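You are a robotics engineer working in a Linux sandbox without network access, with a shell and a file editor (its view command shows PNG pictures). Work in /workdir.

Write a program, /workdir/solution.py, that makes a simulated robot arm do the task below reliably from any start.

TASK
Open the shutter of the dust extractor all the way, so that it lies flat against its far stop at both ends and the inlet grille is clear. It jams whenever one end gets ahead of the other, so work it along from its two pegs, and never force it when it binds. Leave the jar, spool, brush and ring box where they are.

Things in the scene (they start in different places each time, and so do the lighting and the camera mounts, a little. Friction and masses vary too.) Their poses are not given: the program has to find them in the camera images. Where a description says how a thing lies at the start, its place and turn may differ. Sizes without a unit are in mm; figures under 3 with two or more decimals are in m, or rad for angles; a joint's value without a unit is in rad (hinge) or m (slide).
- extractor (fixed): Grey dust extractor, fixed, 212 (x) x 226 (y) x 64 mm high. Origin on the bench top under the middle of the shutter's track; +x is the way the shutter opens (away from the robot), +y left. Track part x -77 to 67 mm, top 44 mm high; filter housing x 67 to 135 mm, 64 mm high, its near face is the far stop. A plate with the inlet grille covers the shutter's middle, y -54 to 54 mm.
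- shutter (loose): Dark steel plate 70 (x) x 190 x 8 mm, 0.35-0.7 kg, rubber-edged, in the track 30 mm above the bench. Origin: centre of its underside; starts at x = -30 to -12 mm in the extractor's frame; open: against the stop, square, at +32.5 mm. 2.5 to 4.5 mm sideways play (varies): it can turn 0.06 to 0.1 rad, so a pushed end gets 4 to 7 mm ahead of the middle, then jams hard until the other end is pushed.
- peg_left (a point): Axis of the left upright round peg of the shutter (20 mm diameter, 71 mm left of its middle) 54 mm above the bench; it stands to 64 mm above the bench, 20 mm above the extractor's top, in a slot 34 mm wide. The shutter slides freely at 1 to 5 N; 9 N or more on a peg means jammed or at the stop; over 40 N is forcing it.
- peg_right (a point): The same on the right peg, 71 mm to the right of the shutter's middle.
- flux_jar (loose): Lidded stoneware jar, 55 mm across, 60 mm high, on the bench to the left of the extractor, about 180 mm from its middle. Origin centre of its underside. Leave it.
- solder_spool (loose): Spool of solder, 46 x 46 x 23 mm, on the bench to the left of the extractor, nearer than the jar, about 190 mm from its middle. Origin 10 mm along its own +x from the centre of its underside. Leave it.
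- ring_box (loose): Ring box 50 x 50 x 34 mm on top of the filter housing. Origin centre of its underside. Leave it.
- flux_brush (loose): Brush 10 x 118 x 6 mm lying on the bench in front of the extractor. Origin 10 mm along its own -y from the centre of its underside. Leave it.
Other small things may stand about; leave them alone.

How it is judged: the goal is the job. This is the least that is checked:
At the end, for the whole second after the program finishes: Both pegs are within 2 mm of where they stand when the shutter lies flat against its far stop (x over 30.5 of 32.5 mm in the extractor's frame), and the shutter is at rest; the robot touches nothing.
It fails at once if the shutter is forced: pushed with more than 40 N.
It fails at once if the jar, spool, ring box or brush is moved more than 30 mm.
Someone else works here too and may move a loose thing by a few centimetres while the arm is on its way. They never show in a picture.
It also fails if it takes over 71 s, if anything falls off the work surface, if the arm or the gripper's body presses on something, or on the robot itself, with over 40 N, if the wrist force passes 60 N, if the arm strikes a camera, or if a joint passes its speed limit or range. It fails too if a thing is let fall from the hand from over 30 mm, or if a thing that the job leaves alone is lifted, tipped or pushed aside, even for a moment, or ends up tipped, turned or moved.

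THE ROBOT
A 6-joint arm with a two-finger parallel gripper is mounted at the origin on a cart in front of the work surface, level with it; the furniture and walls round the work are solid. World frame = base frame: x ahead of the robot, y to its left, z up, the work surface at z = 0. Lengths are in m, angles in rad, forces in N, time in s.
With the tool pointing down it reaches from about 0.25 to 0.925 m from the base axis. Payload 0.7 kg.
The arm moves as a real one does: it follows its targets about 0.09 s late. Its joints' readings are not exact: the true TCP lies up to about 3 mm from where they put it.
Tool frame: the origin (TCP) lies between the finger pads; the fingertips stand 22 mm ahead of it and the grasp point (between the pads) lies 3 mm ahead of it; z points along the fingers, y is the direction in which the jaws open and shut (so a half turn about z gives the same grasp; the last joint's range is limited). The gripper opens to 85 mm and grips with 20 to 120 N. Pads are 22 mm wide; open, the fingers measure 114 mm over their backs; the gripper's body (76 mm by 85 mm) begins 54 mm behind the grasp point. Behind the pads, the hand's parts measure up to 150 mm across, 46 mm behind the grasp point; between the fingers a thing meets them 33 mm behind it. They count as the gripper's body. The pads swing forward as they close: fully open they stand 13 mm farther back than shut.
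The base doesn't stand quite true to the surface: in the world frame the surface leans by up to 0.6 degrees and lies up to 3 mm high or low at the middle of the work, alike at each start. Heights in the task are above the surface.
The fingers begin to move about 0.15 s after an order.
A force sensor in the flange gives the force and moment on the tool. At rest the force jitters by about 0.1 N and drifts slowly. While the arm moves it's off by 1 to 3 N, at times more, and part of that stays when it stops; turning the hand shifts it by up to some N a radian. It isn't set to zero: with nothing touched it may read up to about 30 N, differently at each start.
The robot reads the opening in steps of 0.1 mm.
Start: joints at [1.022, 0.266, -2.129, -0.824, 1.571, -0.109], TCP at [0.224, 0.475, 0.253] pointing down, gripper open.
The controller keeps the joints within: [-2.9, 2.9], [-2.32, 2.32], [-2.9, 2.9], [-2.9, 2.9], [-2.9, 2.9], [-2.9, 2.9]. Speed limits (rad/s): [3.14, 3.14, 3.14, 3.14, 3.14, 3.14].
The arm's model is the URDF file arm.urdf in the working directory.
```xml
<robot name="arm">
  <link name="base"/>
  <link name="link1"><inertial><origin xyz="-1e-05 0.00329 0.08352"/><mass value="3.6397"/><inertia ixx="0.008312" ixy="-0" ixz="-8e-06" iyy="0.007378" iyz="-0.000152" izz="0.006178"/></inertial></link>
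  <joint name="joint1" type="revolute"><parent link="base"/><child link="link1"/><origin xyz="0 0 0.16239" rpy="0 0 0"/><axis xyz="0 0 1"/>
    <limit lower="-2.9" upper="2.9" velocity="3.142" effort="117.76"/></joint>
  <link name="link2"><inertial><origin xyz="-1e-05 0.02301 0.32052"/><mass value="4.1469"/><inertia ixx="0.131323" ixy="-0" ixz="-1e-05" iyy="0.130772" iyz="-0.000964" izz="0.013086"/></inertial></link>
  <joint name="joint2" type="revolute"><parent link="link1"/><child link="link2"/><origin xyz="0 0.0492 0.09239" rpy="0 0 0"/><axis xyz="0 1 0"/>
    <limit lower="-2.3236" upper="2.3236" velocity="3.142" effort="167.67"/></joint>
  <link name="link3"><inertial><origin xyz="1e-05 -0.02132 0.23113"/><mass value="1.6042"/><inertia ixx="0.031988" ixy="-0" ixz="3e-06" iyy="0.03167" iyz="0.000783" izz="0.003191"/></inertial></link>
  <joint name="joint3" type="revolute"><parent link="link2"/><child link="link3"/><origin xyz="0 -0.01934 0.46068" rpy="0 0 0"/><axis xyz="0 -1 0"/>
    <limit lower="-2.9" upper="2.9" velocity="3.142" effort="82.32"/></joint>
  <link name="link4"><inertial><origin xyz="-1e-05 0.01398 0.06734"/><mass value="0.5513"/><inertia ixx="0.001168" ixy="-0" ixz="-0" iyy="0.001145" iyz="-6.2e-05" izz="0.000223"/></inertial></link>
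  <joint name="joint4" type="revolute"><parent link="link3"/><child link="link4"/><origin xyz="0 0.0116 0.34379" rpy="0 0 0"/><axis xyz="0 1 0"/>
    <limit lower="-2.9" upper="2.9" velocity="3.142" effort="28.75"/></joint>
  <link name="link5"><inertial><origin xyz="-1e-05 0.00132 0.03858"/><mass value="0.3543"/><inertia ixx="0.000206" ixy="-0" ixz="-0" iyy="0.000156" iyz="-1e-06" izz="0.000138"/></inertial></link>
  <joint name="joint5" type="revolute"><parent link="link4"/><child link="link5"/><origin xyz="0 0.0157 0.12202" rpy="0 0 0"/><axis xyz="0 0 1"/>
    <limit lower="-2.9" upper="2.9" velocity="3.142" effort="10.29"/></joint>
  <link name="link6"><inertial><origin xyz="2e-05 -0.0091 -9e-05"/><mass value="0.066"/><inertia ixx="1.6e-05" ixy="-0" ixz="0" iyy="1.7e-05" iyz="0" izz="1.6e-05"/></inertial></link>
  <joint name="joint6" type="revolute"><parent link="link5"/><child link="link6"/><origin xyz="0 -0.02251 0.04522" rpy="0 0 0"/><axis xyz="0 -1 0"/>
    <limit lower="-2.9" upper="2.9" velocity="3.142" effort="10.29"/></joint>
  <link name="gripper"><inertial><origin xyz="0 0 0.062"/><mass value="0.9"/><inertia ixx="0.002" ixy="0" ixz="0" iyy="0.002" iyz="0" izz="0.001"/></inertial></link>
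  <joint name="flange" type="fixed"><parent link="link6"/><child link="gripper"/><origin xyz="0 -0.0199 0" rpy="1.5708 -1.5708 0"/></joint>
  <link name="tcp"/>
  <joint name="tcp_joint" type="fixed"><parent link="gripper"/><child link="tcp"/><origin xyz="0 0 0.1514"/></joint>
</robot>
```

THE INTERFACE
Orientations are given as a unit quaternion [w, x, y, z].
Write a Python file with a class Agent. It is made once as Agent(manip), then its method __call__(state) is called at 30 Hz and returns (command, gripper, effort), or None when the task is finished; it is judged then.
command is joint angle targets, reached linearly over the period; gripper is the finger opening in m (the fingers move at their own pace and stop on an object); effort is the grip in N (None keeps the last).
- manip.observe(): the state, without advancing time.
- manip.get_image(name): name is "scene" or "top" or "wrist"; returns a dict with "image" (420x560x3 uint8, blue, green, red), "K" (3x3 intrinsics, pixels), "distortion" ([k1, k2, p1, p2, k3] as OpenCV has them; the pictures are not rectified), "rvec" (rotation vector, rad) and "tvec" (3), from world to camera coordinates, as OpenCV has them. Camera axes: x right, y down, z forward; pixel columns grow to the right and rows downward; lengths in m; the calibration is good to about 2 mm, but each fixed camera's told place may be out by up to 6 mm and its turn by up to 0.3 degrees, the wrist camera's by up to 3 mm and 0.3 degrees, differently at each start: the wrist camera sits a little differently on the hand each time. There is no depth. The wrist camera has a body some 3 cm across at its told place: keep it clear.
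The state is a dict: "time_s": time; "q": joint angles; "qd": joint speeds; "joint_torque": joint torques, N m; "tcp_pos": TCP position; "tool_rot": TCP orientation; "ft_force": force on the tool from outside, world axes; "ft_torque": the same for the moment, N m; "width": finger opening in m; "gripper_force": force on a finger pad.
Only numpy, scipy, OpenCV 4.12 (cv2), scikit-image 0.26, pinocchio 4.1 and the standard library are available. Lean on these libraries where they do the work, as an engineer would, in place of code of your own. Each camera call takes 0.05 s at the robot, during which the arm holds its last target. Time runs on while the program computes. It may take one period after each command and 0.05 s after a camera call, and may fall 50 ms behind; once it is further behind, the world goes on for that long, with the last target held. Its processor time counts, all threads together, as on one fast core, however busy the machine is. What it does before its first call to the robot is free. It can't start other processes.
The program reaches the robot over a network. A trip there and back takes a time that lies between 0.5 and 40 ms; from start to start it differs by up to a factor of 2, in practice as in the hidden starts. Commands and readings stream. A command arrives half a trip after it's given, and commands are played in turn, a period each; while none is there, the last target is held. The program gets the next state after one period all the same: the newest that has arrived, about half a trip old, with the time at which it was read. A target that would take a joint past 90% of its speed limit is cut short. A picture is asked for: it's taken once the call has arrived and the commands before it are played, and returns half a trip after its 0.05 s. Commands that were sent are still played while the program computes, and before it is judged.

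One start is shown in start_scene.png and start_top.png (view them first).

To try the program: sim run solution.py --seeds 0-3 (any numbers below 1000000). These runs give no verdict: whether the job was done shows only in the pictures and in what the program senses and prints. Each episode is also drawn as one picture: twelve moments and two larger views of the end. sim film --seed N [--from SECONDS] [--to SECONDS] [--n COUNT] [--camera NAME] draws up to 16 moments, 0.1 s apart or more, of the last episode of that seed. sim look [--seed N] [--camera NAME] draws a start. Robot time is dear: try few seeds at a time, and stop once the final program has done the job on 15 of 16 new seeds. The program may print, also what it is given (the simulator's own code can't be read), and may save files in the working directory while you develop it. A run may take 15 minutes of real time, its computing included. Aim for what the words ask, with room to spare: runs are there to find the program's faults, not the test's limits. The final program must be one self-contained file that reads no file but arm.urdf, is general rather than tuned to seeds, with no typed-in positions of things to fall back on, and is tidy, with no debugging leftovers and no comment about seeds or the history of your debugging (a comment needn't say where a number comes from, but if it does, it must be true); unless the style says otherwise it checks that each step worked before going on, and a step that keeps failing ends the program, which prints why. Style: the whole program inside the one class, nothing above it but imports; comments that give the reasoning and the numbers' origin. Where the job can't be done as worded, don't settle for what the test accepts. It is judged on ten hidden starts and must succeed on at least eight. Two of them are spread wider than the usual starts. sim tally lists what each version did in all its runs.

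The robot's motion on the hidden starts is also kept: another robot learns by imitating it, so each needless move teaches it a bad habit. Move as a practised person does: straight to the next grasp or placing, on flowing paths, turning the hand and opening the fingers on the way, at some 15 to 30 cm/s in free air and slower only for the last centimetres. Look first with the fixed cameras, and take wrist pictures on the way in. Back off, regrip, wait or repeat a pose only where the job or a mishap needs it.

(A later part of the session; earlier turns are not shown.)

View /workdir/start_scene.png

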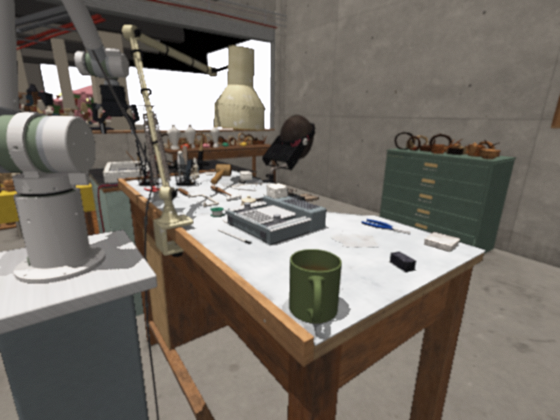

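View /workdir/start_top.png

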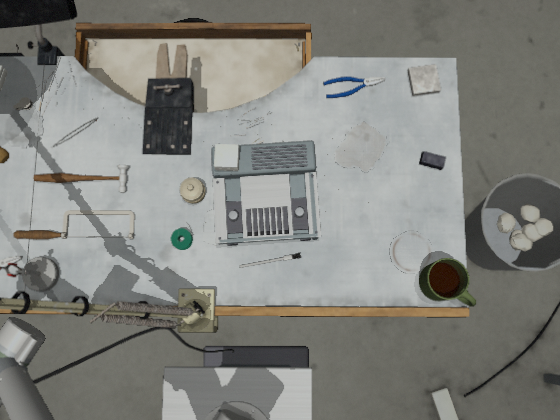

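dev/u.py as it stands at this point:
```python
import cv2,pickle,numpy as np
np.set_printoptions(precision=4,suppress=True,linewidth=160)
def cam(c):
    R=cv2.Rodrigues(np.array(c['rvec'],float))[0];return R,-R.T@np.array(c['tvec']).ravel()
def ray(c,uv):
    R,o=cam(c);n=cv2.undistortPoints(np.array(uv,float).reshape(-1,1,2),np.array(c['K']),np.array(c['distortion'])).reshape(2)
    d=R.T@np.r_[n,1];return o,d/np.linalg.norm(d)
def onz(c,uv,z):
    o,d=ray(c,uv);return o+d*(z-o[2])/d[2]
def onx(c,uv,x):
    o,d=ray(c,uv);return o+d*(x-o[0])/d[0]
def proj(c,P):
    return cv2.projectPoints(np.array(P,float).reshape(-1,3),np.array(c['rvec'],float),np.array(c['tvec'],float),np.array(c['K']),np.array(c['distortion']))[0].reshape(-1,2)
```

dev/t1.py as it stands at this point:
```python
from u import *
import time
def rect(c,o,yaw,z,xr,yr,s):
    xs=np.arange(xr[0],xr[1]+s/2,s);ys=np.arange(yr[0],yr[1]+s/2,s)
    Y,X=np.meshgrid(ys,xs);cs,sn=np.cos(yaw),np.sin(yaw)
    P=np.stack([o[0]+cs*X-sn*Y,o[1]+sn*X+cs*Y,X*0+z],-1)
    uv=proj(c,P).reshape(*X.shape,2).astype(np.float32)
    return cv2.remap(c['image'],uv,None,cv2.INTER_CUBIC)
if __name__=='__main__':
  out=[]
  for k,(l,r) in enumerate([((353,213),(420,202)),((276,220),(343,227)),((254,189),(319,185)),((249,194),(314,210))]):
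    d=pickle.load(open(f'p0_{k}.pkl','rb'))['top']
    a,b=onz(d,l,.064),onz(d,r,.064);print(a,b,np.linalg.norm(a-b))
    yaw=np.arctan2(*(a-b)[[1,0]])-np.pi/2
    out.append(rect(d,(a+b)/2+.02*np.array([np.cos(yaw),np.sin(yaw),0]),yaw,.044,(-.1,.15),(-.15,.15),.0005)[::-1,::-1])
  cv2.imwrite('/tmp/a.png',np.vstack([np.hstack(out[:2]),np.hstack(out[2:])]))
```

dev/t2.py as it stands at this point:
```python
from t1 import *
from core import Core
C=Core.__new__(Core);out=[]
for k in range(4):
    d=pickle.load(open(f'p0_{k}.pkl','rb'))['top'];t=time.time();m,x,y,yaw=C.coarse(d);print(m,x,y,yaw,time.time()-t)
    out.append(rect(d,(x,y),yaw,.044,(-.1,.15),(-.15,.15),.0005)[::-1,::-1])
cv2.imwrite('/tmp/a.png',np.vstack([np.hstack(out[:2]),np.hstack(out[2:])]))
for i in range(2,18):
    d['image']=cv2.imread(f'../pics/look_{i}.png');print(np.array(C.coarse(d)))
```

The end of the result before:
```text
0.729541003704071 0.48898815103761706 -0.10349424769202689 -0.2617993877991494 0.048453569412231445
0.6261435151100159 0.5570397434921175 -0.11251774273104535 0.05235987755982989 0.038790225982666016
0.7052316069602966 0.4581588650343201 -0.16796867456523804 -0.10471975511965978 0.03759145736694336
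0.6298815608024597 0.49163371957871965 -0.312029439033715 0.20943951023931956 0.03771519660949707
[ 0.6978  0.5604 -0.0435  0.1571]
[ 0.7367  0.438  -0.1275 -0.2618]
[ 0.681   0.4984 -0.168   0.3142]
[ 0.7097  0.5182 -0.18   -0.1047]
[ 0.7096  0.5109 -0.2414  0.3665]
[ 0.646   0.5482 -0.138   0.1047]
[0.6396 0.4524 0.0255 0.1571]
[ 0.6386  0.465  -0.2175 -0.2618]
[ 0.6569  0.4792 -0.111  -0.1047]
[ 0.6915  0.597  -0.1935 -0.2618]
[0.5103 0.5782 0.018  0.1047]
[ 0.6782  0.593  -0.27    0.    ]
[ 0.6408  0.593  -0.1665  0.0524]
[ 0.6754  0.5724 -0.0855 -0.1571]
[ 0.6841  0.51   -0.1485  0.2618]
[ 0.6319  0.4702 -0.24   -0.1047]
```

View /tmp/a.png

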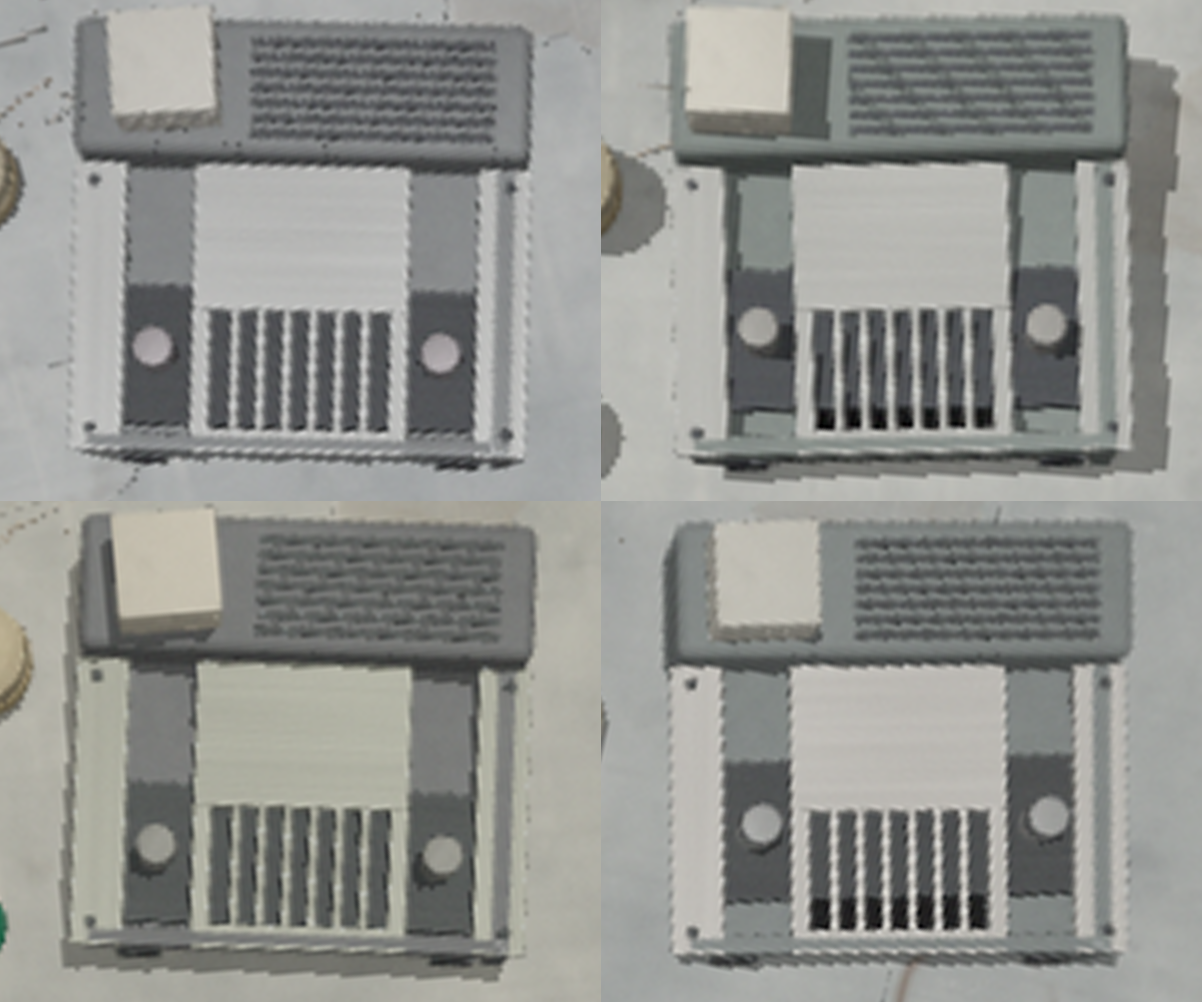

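```bash
cd /workdir; (cat dev/core.py; cat <<'E'
import pickle
class Agent(Core):
    def run(self):
        self.p=np.array(self.state['tcp_pos']);self.yaw=1.131
        top=self.manip.get_image('top');m,x,y,yaw=self.coarse(top)
        W=lambda a,b,z:np.array([x+np.cos(yaw)*a-np.sin(yaw)*b,y+np.sin(yaw)*a+np.cos(yaw)*b,z])
        L=[]
        def snap():
            for _ in range(8): yield self.q
            L.append((self.manip.get_image('wrist'),self.state))
        g=W(-.06,0,.2)
        yield from self.glide([(.11,.26,.38),(.13,.13,.42),(.24,-.01,.37),g+(-.04,0,.08),g],yaw,.28)
        yield from snap()
        for t in [(-.06,0,.15),(-.06,-.04,.12),(-.06,-.071,.1)]:
            yield from self.glide([W(*t)],yaw,.2)
            yield from snap()
        pickle.dump((top,(x,y,yaw),L,self.manip.get_image('top'),self.manip.get_image('scene')),open(f'dev/p1_{int(-y*1000)}.pkl','wb'))
E
) > dev/fly.py; sim run dev/fly.py --seeds 0-1; ls dev pics
```

```text
seed 0: ran (8.4 s)
  peaks (forces smoothed over 0.04 s; joint_speed as a share of its limit): {'wrist_N': 0.95, 'joint_speed': 0.48}
seed 1: ran (7.93 s)
  peaks (forces smoothed over 0.04 s; joint_speed as a share of its limit): {'wrist_N': 0.82, 'joint_speed': 0.48}
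seed 0 drawn, picture: /workdir/pics/film_6_0.png
seed 1 drawn, picture: /workdir/pics/film_6_1.png
2 run
dev:
core.py
fly.py
p0_0.pkl
p0_1.pkl
p0_2.pkl
p0_3.pkl
p1_167.pkl
p1_312.pkl
path.py
probe.py
t1.py
t2.py
u.py

pics:
film_6_0.png
film_6_1.png
look_10.png
look_11.png
look_12.png
look_13.png
look_14.png
look_15.png
look_16.png
look_17.png
look_2.png
look_3.png
look_4.png
look_5.png
look_6.png
look_7.png
look_8.png
look_9.png
part_0_0.png
```

```bash
cd /workdir/dev; python -c "
from u import *
r=[]
for f in ('p1_167','p1_312'):
  top,pose,L,t2,s2=pickle.load(open(f+'.pkl','rb'))
  ims=[c['image'] for c,_ in L]+[t2['image'],s2['image']]
  r+=[np.hstack(ims[:3]),np.hstack(ims[3:])]
cv2.imwrite('/tmp/a.png',np.vstack(r))"
```

View /tmp/a.png

View /workdir/pics/film_6_0.png

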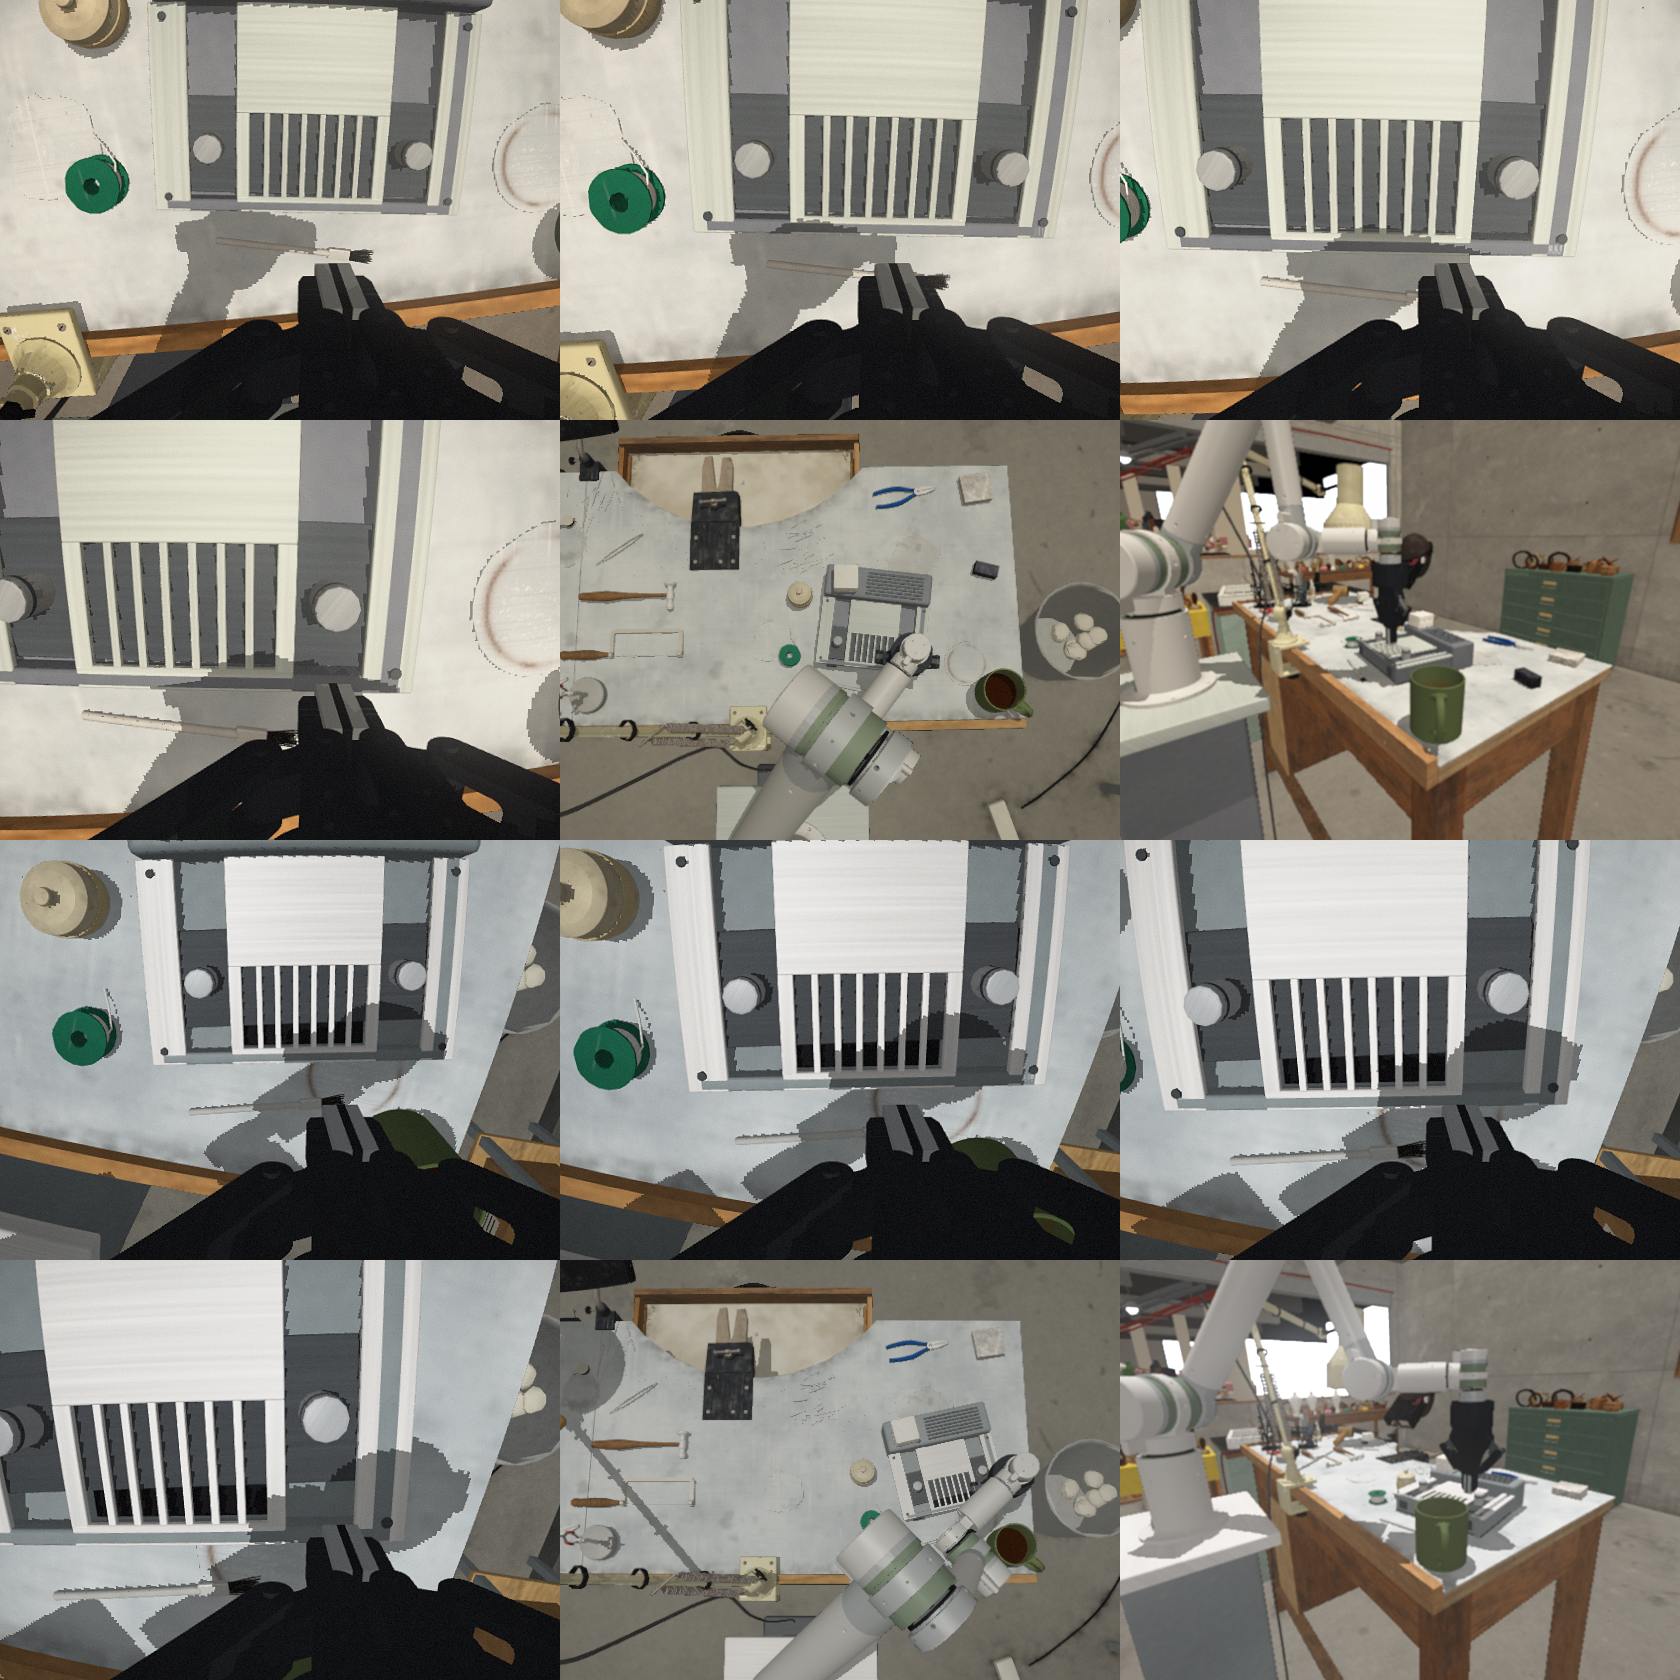

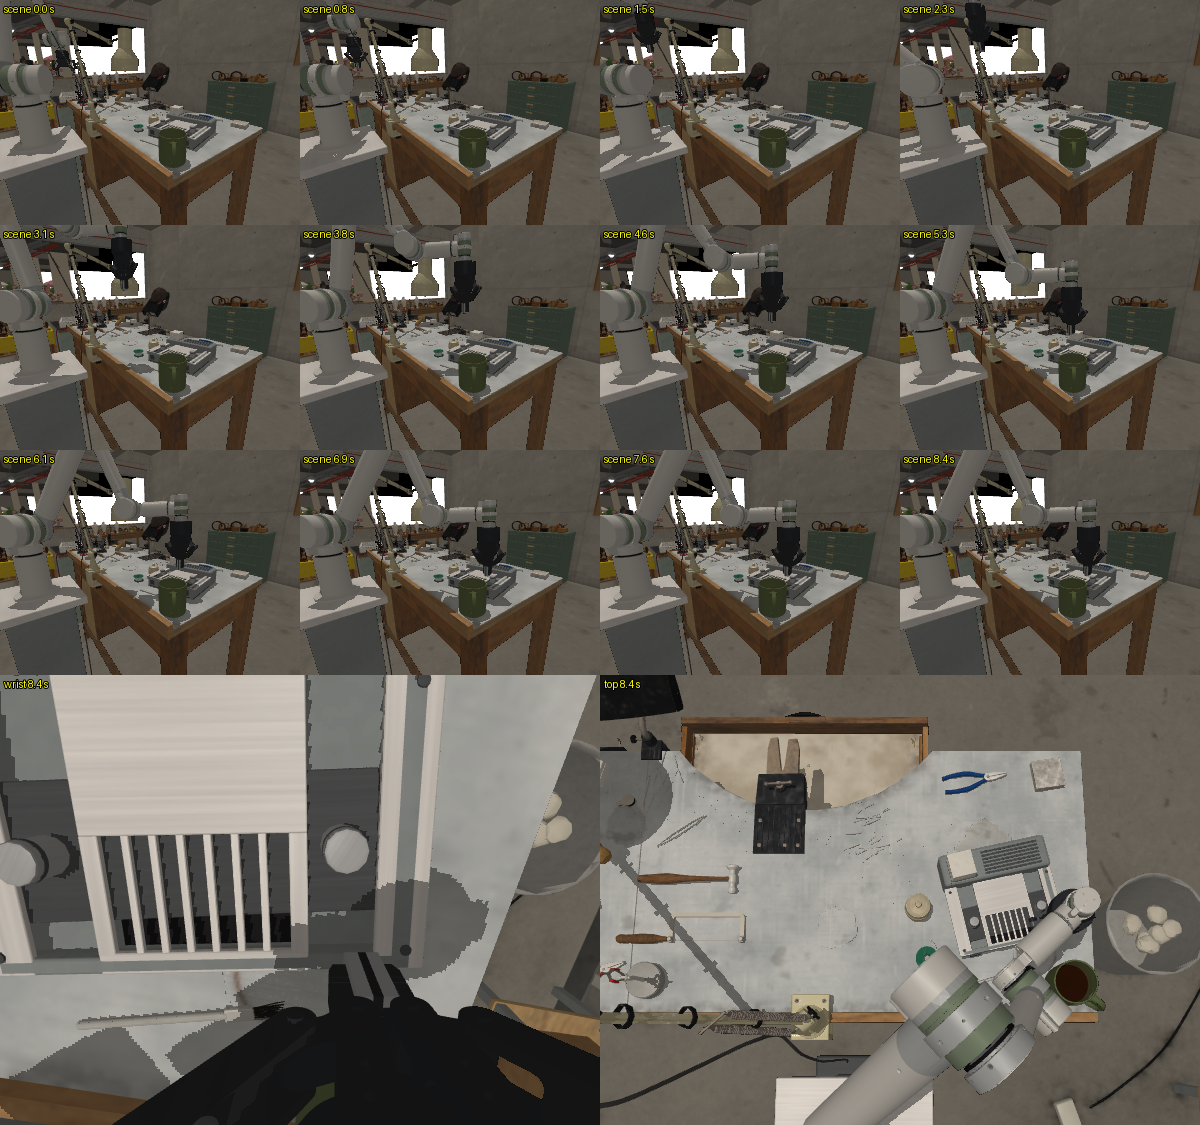

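```bash
cd /workdir/dev; python -c "
from u import *
top,pose,L,t2,s2=pickle.load(open('p1_312.pkl','rb'))
a=cv2.resize(s2['image'][0:300,0:220],None,fx=4,fy=4,interpolation=cv2.INTER_CUBIC)
b=cv2.resize(L[3][0]['image'][230:340,270:400],None,fx=8,fy=8,interpolation=cv2.INTER_CUBIC)
b=(255*(b/255.)**.5).astype(np.uint8)
cv2.imwrite('/tmp/a.png',np.hstack([a,np.vstack([b,np.zeros((320,b.shape[1],3),np.uint8)])]))
import pinocchio as pin
for f in ('p1_167','p1_312'):
  top,pose,L,t2,s2=pickle.load(open(f+'.pkl','rb'))
  c,st=L[3];w,x,y,z=st['tool_rot'];R=pin.Quaternion(w,x,y,z).matrix()
  print(proj(c,[st['tcp_pos']+R@v for v in ([.011,0,.022],[.011,.007,.022],[.011,-.007,.022],[.011,0,-.015])]))
  Rc,o=cam(c);print(R.T@(o-st['tcp_pos']),Rc@R)
"; cd ..; sim film --seed 0 --from 0.4 --to 2.6 --n 12 --camera top
```

View /tmp/a.png

```text
[[336.5953 255.5616]
 [354.2249 255.4668]
 [318.8884 255.6372]
 [354.3549 303.1078]]
[ 0.0719 -0.024  -0.1208] [[-0.0009  1.     -0.0007]
 [-0.9593 -0.001  -0.2823]
 [-0.2823  0.0005  0.9593]]
[[336.5704 255.5623]
 [354.1993 255.4674]
 [318.8642 255.6381]
 [354.325  303.1047]]
[ 0.0719 -0.024  -0.1208] [[-0.0009  1.     -0.0008]
 [-0.9593 -0.001  -0.2823]
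 [-0.2823  0.0005  0.9593]]
picture: /workdir/pics/part_1_0.png
```

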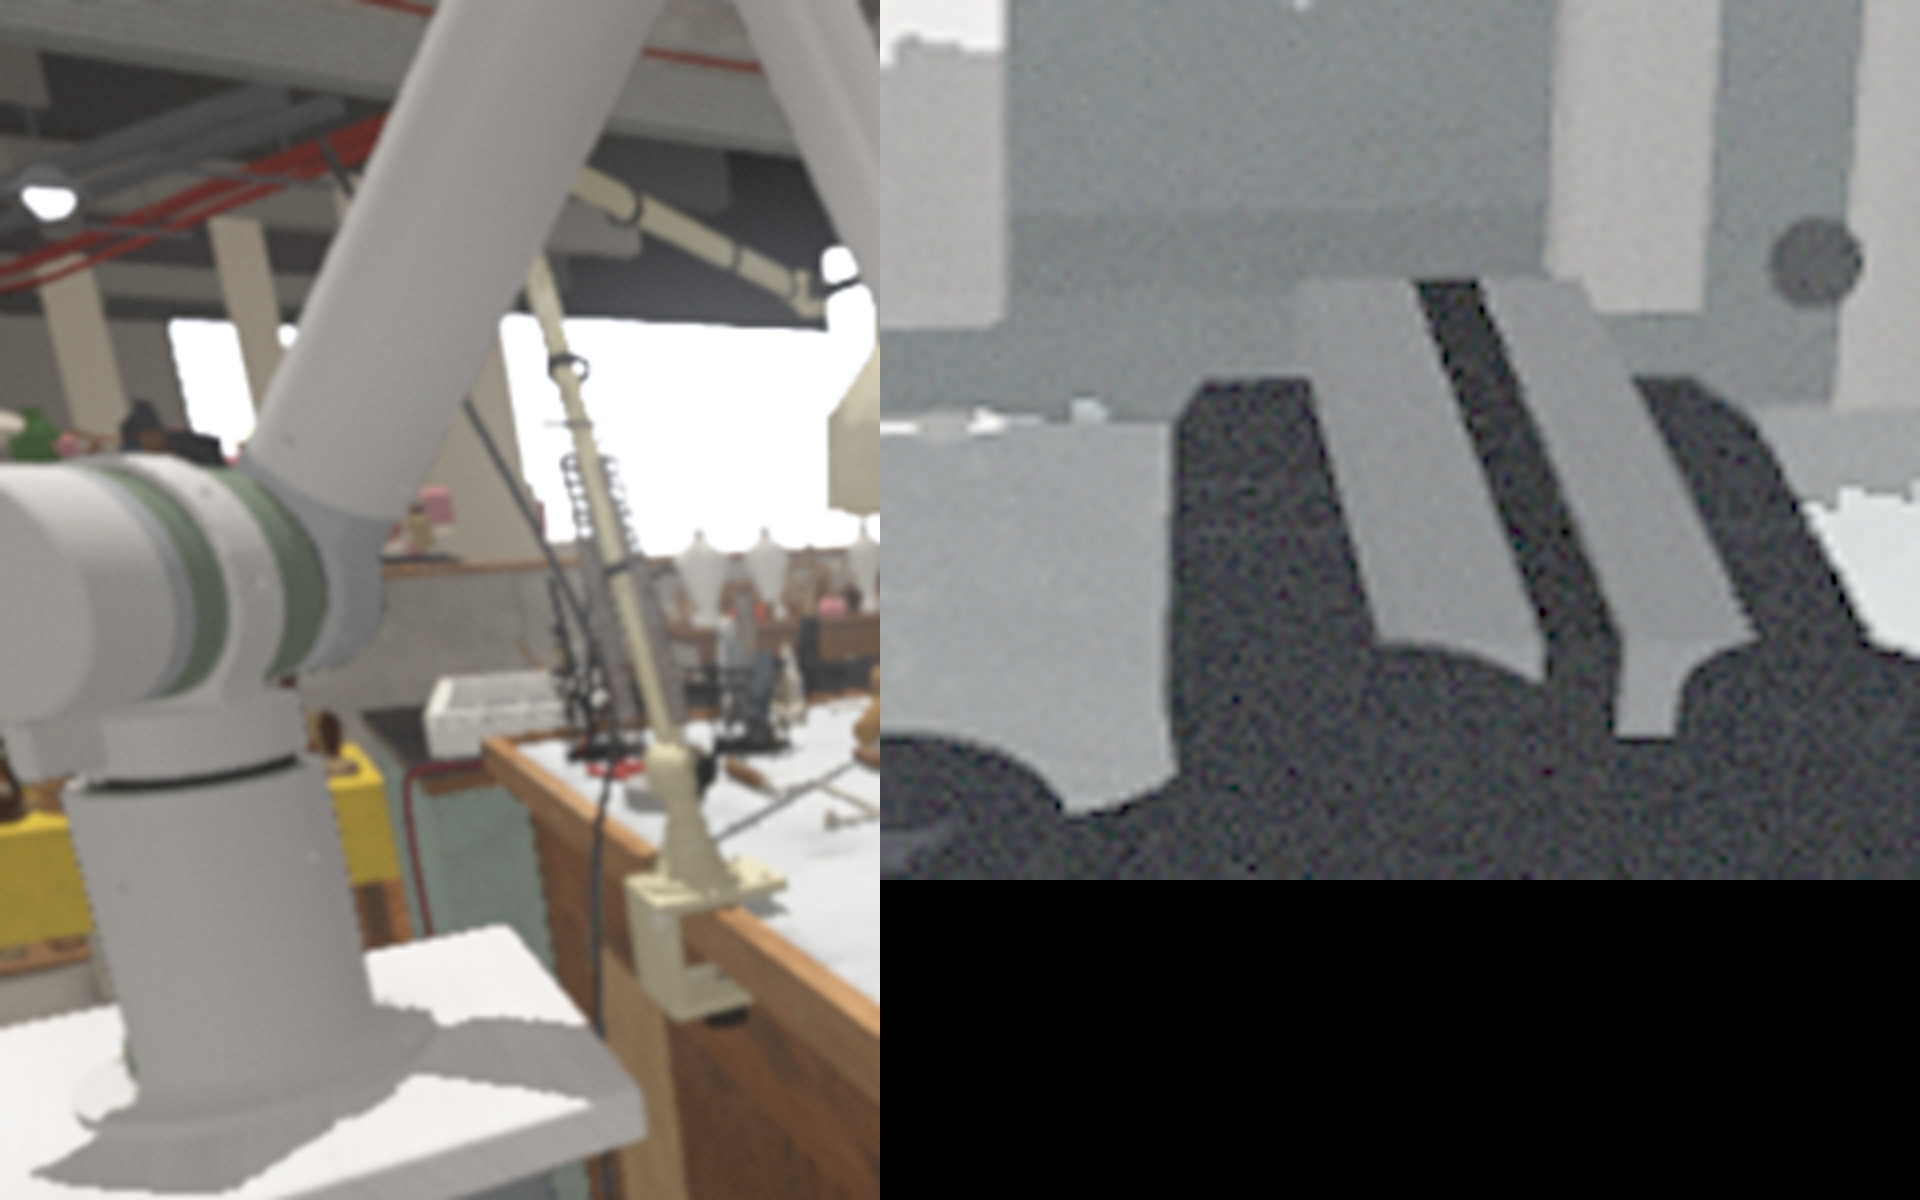

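View /workdir/pics/part_1_0.png

```bash
cd /workdir; sim film --seed 0 --from 2.4 --to 3.2 --n 2 --camera scene;  sim film --seed 0 --from 0.3 --to 2.5 --n 12 --camera wrist
```

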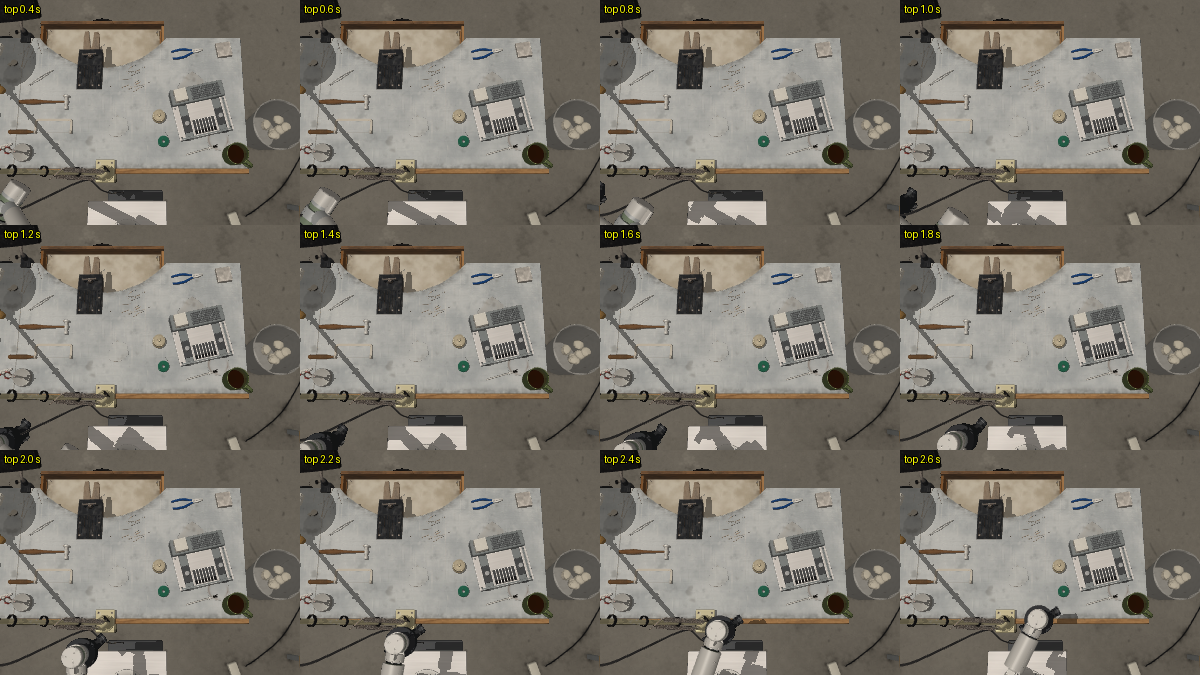

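```text
picture: /workdir/pics/part_2_0.png
picture: /workdir/pics/part_3_0.png
```

View /workdir/pics/part_3_0.png

View /workdir/pics/part_2_0.png

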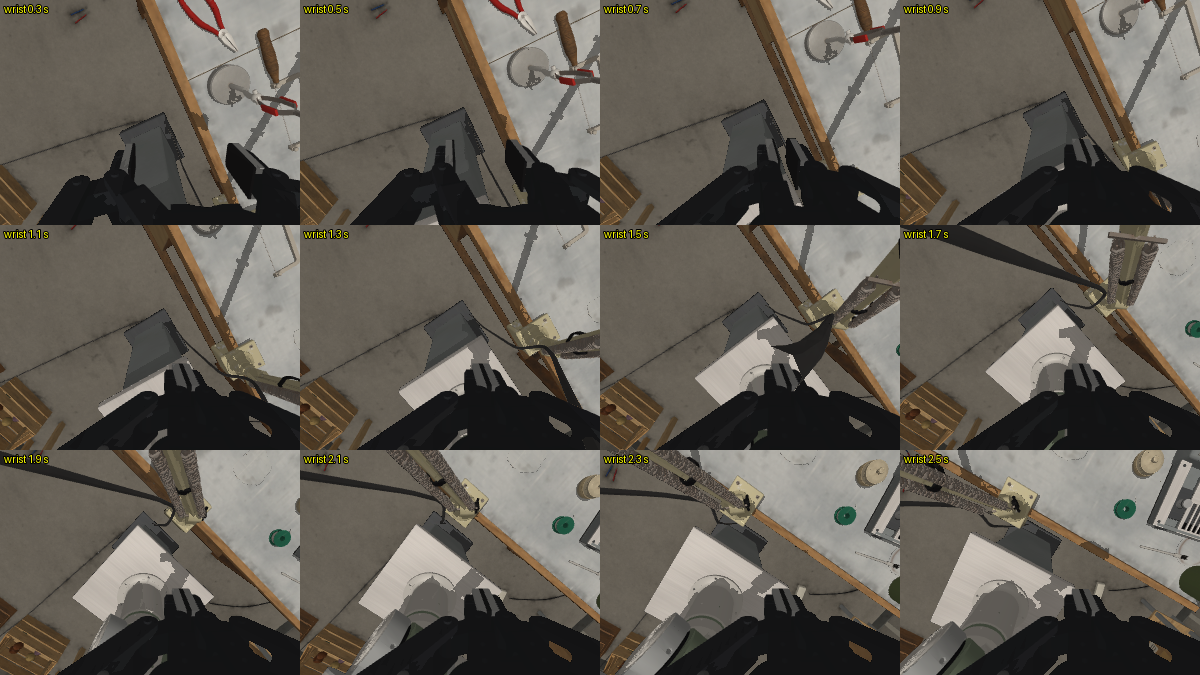

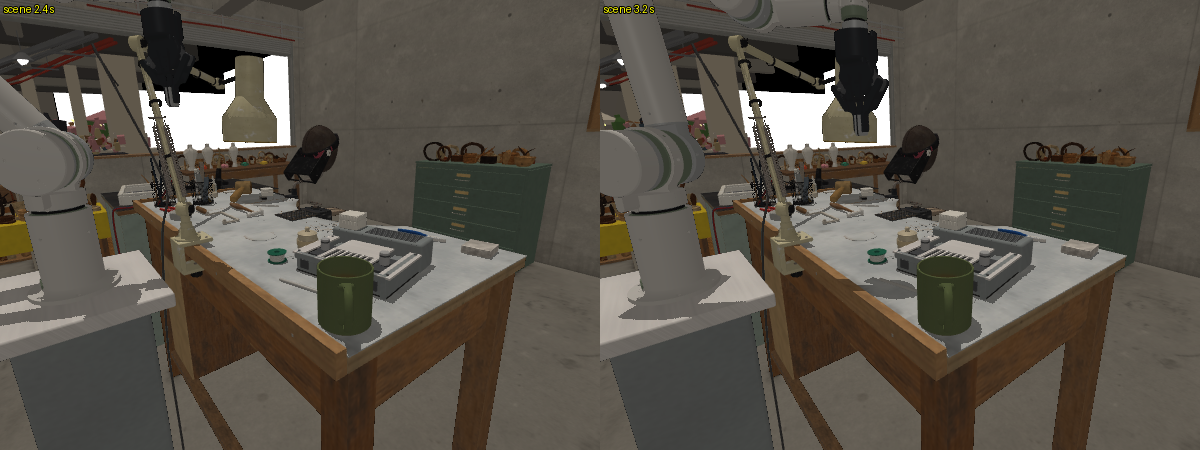

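```bash
cd /workdir/dev; cat > t3.py <<'E'
from t1 import *
out=[]
for f in ('p1_167','p1_312'):
  top,(x,y,yaw),L,t2,s2=pickle.load(open(f+'.pkl','rb'))
  out.append(rect(L[0][0],(x,y),yaw,.044,(-.1,.1),(-.125,.125),.00025)[::-1,::-1])
cv2.imwrite('/tmp/a.png',np.hstack(out))
E
python t3.py
```

View /tmp/a.png

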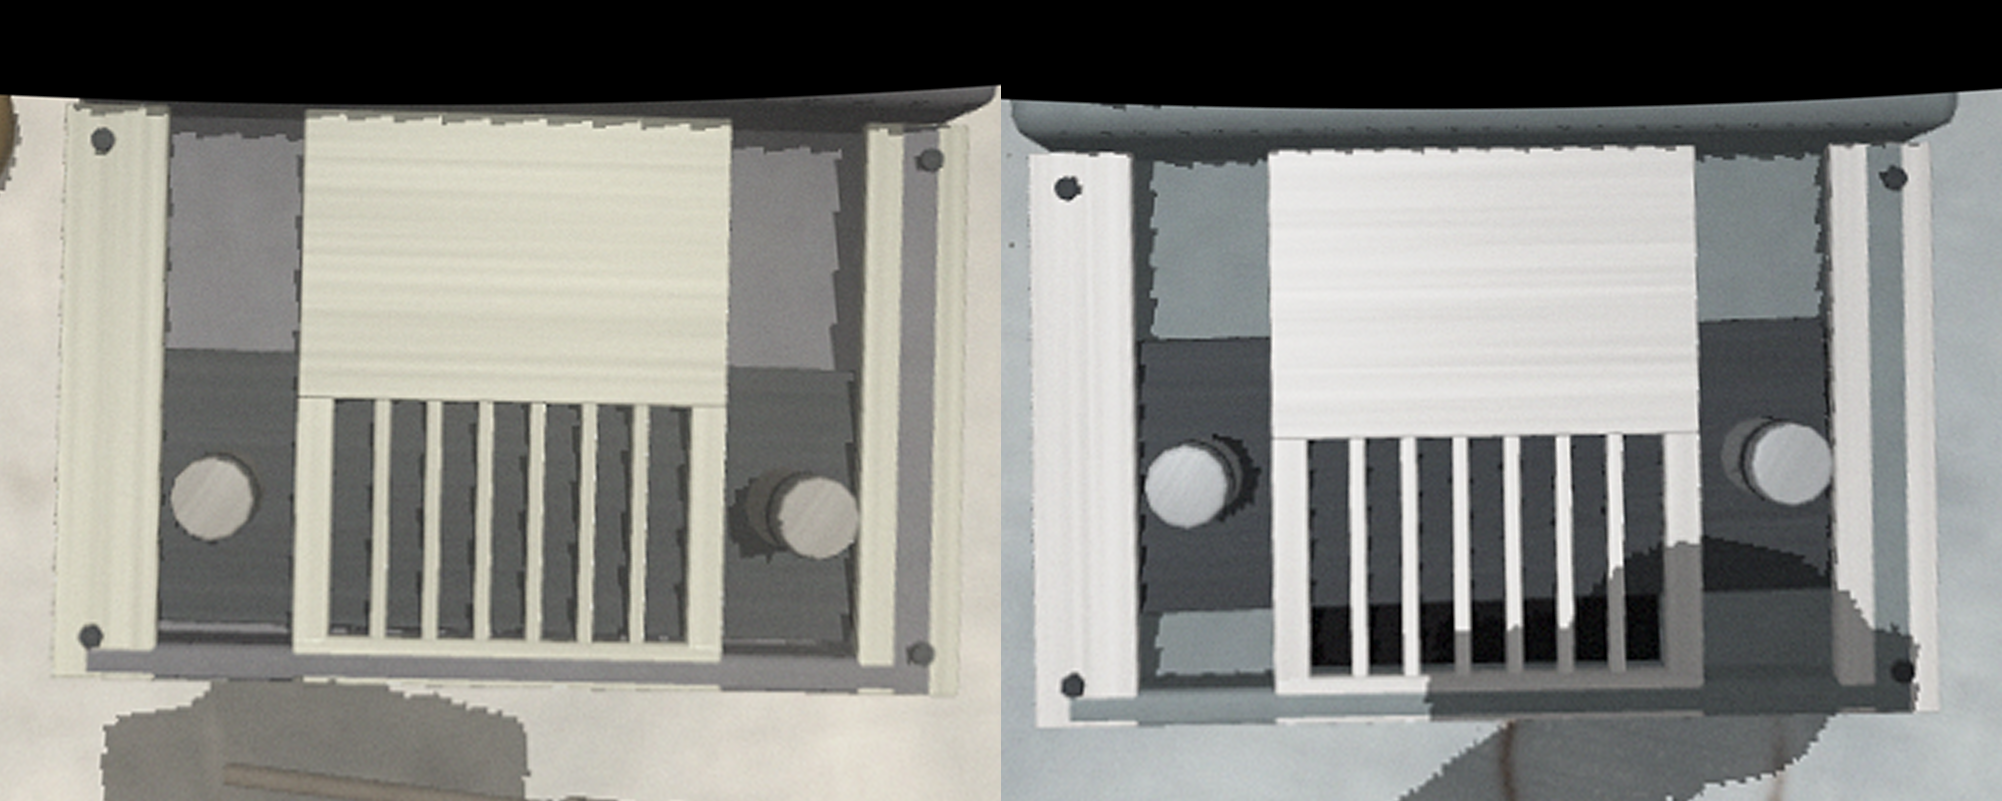

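```bash
cd /workdir/dev; cat > vis.py <<'E'
    # ------------------------------------------------------------------ seeing
    # A pose is (x, y, z, yaw) of the extractor's frame in the world.

    @staticmethod
    def frame(pose):
        return pin.SE3(pin.rpy.rpyToMatrix(0.0, 0.0, float(pose[3])), np.array(pose[:3], float))

    def view(self, picture):
        """A picture as a pinhole view: grey image, intrinsics, world-to-camera transform."""
        grey = cv2.cvtColor(picture["image"], cv2.COLOR_BGR2GRAY)
        K = np.array(picture["K"], float)
        wide = K.copy()
        wide[:2, 2] += 30  # a border for what undistorting spreads outward
        maps = cv2.initUndistortRectifyMap(K, np.array(picture["distortion"], float), None, wide,
                                           (grey.shape[1] + 60, grey.shape[0] + 60), cv2.CV_16SC2)
        grey = cv2.remap(grey, *maps, cv2.INTER_LINEAR, borderMode=cv2.BORDER_REPLICATE)
        turn = cv2.Rodrigues(np.array(picture["rvec"], float))[0]
        return grey.astype(np.float32), wide, pin.SE3(turn, np.array(picture["tvec"], float).ravel())

    def plan_view(self, view, pose, height, xs, ys):
        """The level plane at `height` over the grid xs (rows), ys (columns) of the frame `pose`."""
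        grey, K, camera = view
        grid = np.array([[0, xs[1] - xs[0], xs[0]], [ys[1] - ys[0], 0, ys[0]], [0, 0, height], [0, 0, 1]])
        H = K @ (camera * self.frame(pose)).homogeneous[:3] @ grid
        return cv2.warpPerspective(grey, H, (len(ys), len(xs)), borderMode=cv2.BORDER_REPLICATE,
                                   flags=cv2.INTER_LINEAR | cv2.WARP_INVERSE_MAP)

    def match(self, view, pose, span, cell, extent):
        """Slide a drawing of the extractor's top, cut to `extent` (x from, x to, half width),
        up to `span` from `pose`. Returns the best correlation and the pose that gives it."""
        xs = np.arange(extent[0], extent[1], cell)
        ys = np.arange(-extent[2], extent[2], cell)
        x, y = np.meshgrid(xs, np.abs(ys), indexing="ij")
        drawing = np.ones(x.shape, np.float32)  # light plate, rails and bench
        drawing[(x > 0.067) & (x < 0.135) & (y < 0.113)] = 0.4
        drawing[(x > -0.072) & (x < 0.067) & (y > self.PLATE_Y) & (y < self.RAIL_Y)] = 0.35
        drawing[(x > -0.065) & (x < self.GRILLE_X) & (y < 0.045)] = 0.3
        n = round(span / cell)
        plan = self.plan_view(view, pose, self.TOP, xs[0] + cell * np.arange(-n, len(xs) + n),
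                              ys[0] + cell * np.arange(-n, len(ys) + n))
        _, score, _, (j, i) = cv2.minMaxLoc(cv2.matchTemplate(plan, drawing, cv2.TM_CCOEFF_NORMED))
        return score, np.r_[self.frame(pose).act(cell * np.array([i - n, j - n, 0.0])), pose[3]]

    def find_extractor(self, view):
        """Search the bench within reach, over all turns at which the shutter opens away from the robot."""
        return max((self.match(view, (0.55, -0.1, 0.0, yaw), 0.36, 0.004, (-0.11, 0.17, 0.14))
                    for yaw in np.radians(np.arange(-48, 49, 3))), key=lambda found: found[0])

    def fit_edges(self, view, pose, reach):
        """Refine the pose, height included, on the light-to-dark edges of the slots and the grille.
        Returns the share of edge points that fit and the pose."""
        cell = 0.0005
        xs, ys = np.arange(-0.08, 0.08, cell), np.arange(-0.1, 0.1, cell)
        plan = np.log(cv2.GaussianBlur(self.plan_view(view, pose, self.TOP, xs, ys), None, 1.0) + 10)
        slopes = np.gradient(plan)
        # Each mark: x, y, the axis across the edge, and the sense in which it gets lighter.
        marks = [(x, side * y, 1, side * sense) for x in np.arange(-0.055, 0.056, 0.005) for side in (1, -1)
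                 for y, sense in ((self.PLATE_Y, -1), (self.RAIL_Y, 1))]
        marks += [(self.GRILLE_X, k * self.GRILLE_PITCH + dy, 0, 1) for k in range(-3, 4) for dy in (-0.002, 0, 0.002)]
        steps = np.arange(-round(reach / cell), round(reach / cell) + 1)
        seen, axes, wanted = [], [], []
        for x, y, axis, sense in marks:
            index = [round((x - xs[0]) / cell), round((y - ys[0]) / cell)]
            index[axis] = index[axis] + steps
            profile = sense * slopes[axis][tuple(index)]
            k = profile.argmax()
            if 0 < k < len(steps) - 1 and profile[k] > 0.03:
                before, peak, after = profile[k - 1:k + 2]
                point = [x, y, self.TOP]
                wanted.append(point[axis])
                point[axis] += cell * (steps[k] + 0.5 * (after - before) / (2 * peak - before - after + 1e-9))
                seen.append(point)
                axes.append(axis)
        if axes.count(0) < 6 or axes.count(1) < 30:
            return 0.0, pose
        eye = view[2].inverse().translation
        rays = np.array(seen) @ self.frame(pose).rotation.T + pose[:3] - eye

        def misfit(trial):
            hits = eye + rays * (trial[2] + self.TOP - eye[2]) / rays[:, 2:]
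            local = (hits - trial[:3]) @ self.frame(trial).rotation
            return local[np.arange(len(axes)), axes] - wanted

        fit = least_squares(misfit, pose, loss="soft_l1", f_scale=0.0003, x_scale=[1, 1, 1, 10], ftol=1e-4)
        return np.sum(np.abs(fit.fun) < 0.001) / len(marks), fit.x

    def find_peg(self, view, pose, side):
        """(x, y) of a peg in the extractor's frame: the circle along its slot with the most light-to-dark rim."""
        cell = 0.0005
        xs = np.arange(-0.062, 0.054, cell)
        ys = side * self.PEG_Y + np.arange(-0.018, 0.018, cell)
        plan = np.log(cv2.GaussianBlur(self.plan_view(view, pose, self.PEG_TOP, xs, ys), None, 1.0) + 10)
        gx, gy = np.gradient(plan)
        # Strong edges count no more than fair ones, so a shadow's edge cannot outvote a whole rim.
        strength = np.hypot(gx, gy) + 0.04
        n = round(0.012 / cell)
        u, v = np.mgrid[-n:n + 1, -n:n + 1] * cell
        radius = np.hypot(u, v) + 1e-9
        rim = np.exp(-0.5 * ((radius - self.PEG_R) / 0.0005) ** 2)
        votes = sum(cv2.matchTemplate(g / strength, np.float32(-d / radius * rim / rim.sum()), cv2.TM_CCORR)
                    for g, d in ((gx, u), (gy, v)))
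        _, score, _, (j, i) = cv2.minMaxLoc(votes)
        weights = np.maximum(votes - 0.8 * score, 0) + 1e-12
        return score, np.array([np.average(xs[n:-n], weights=weights.sum(1)), np.average(ys[n:-n], weights=weights.sum(0))])
E
cat > t4.py <<'E'
from u import *
import time
cv2.setNumThreads(1)
exec('''import pinocchio as pin
from scipy.optimize import least_squares
class V:
    TOP=.044;PEG_TOP=.064;PEG_R=.01;PEG_Y=.071;PLATE_Y=.0535;RAIL_Y=.088;GRILLE_X=-.005;GRILLE_PITCH=.01315
'''+open('vis.py').read())
v=V()
for f in ('p1_167','p1_312'):
  top,_,L,t2,s2=pickle.load(open(f+'.pkl','rb'))
  t=time.time();s,p0=v.find_extractor(v.view(top));print(s,p0,time.time()-t)
  for c,st in L:
    t=time.time();w=v.view(c);s,p=v.match(w,p0,.024,.002,(-.07,.06,.1));t1=time.time()
    s1,p1=v.fit_edges(w,p,.005);s2,p2=v.fit_edges(w,p1,.002);t2=time.time()
    a,b=v.find_peg(w,p2,1),v.find_peg(w,p2,-1)
    print(np.r_[s,s1,s2],p2,np.r_[a[0],b[0]],a[1]*1e3,b[1]*1e3,round(np.linalg.norm(a[1]-b[1])*1e3,2),np.r_[t1-t,t2-t1,time.time()-t2])
d=pickle.load(open('p0_3.pkl','rb'))['top']
for i in range(2,18):
    d['image']=cv2.imread(f'../pics/look_{i}.png');print(v.find_extractor(v.view(d)))
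E
python t4.py
```

```text
0.7107393741607666 [ 0.4585 -0.1668  0.     -0.1047] 0.07249665260314941
[0.8102 1.     1.    ] [ 0.4623 -0.1715 -0.0013 -0.1276] [0.6582 0.5362] [-28.2131  71.3685] [-29.4763 -69.5486] 140.92 [0.004  0.0139 0.0022]
[0.8044 0.9912 0.9823] [ 0.4627 -0.1717 -0.0012 -0.1271] [0.6465 0.42  ] [-28.1981  71.2524] [-29.4079 -70.6633] 141.92 [0.0033 0.0083 0.0019]
[0.7902 0.9735 0.9823] [ 0.4629 -0.1716 -0.001  -0.1292] [0.4056 0.5811] [-28.2518  71.3885] [-29.351  -69.6338] 141.03 [0.0033 0.0086 0.002 ]
[0.6961 0.823  0.8142] [ 0.463  -0.1717 -0.0005 -0.1299] [0.4058 0.6664] [-28.1456  71.4147] [-29.2093 -70.5263] 141.95 [0.0032 0.008  0.0018]
0.688938319683075 [ 0.4905 -0.3106  0.      0.2618] 0.04318976402282715
[0.727  0.9646 0.9469] [ 0.4866 -0.3089 -0.0024  0.2234] [0.7573 0.6553] [-14.2094  71.2597] [-10.8084 -69.8182] 141.12 [0.0042 0.0095 0.002 ]
[0.7306 0.9204 0.9115] [ 0.4869 -0.3092 -0.0021  0.224 ] [0.735  0.5171] [-14.1363  71.0385] [-10.7527 -69.5522] 140.63 [0.0036 0.0092 0.0019]
[0.7207 0.8319 0.8053] [ 0.4871 -0.3091 -0.0013  0.2209] [0.4261 0.6969] [-14.1617  70.6182] [-10.6478 -70.1077] 140.77 [0.0036 0.0089 0.0019]
[0.6649 0.7876 0.7965] [ 0.4874 -0.3095 -0.0002  0.2197] [0.5394 0.6942] [-14.0857  71.3961] [-10.6007 -70.4507] 141.89 [0.0034 0.0086 0.0019]
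(0.7110863327980042, array([ 0.557 , -0.0422,  0.    ,  0.1571]))
(0.7458657026290894, array([ 0.4389, -0.1282,  0.    , -0.2618]))
(0.7148284912109375, array([ 0.5002, -0.1667,  0.    ,  0.3142]))
(0.6989849805831909, array([ 0.5171, -0.1798,  0.    , -0.1571]))
(0.7449203729629517, array([ 0.5108, -0.2436,  0.    ,  0.3665]))
(0.6613336205482483, array([ 0.5498, -0.1362,  0.    ,  0.1047]))
(0.7310832738876343, array([0.453 , 0.0264, 0.    , 0.1571]))
(0.6080390810966492, array([ 0.4646, -0.2179,  0.    , -0.2618]))
(0.6683801412582397, array([ 0.4763, -0.1124,  0.    , -0.1047]))
(0.6960057616233826, array([ 0.596 , -0.191 ,  0.    , -0.2618]))
(0.5513644218444824, array([0.5781, 0.0156, 0.    , 0.1047]))
(0.6915735602378845, array([ 0.59 , -0.272,  0.   ,  0.   ]))
(0.6541635990142822, array([ 0.5935, -0.1658,  0.    ,  0.0524]))
(0.6787251830101013, array([ 0.5729, -0.0834,  0.    , -0.1571]))
(0.7316083908081055, array([ 0.5091, -0.1482,  0.    ,  0.2618]))
(0.6832629442214966, array([ 0.4709, -0.2405,  0.    , -0.1047]))
```

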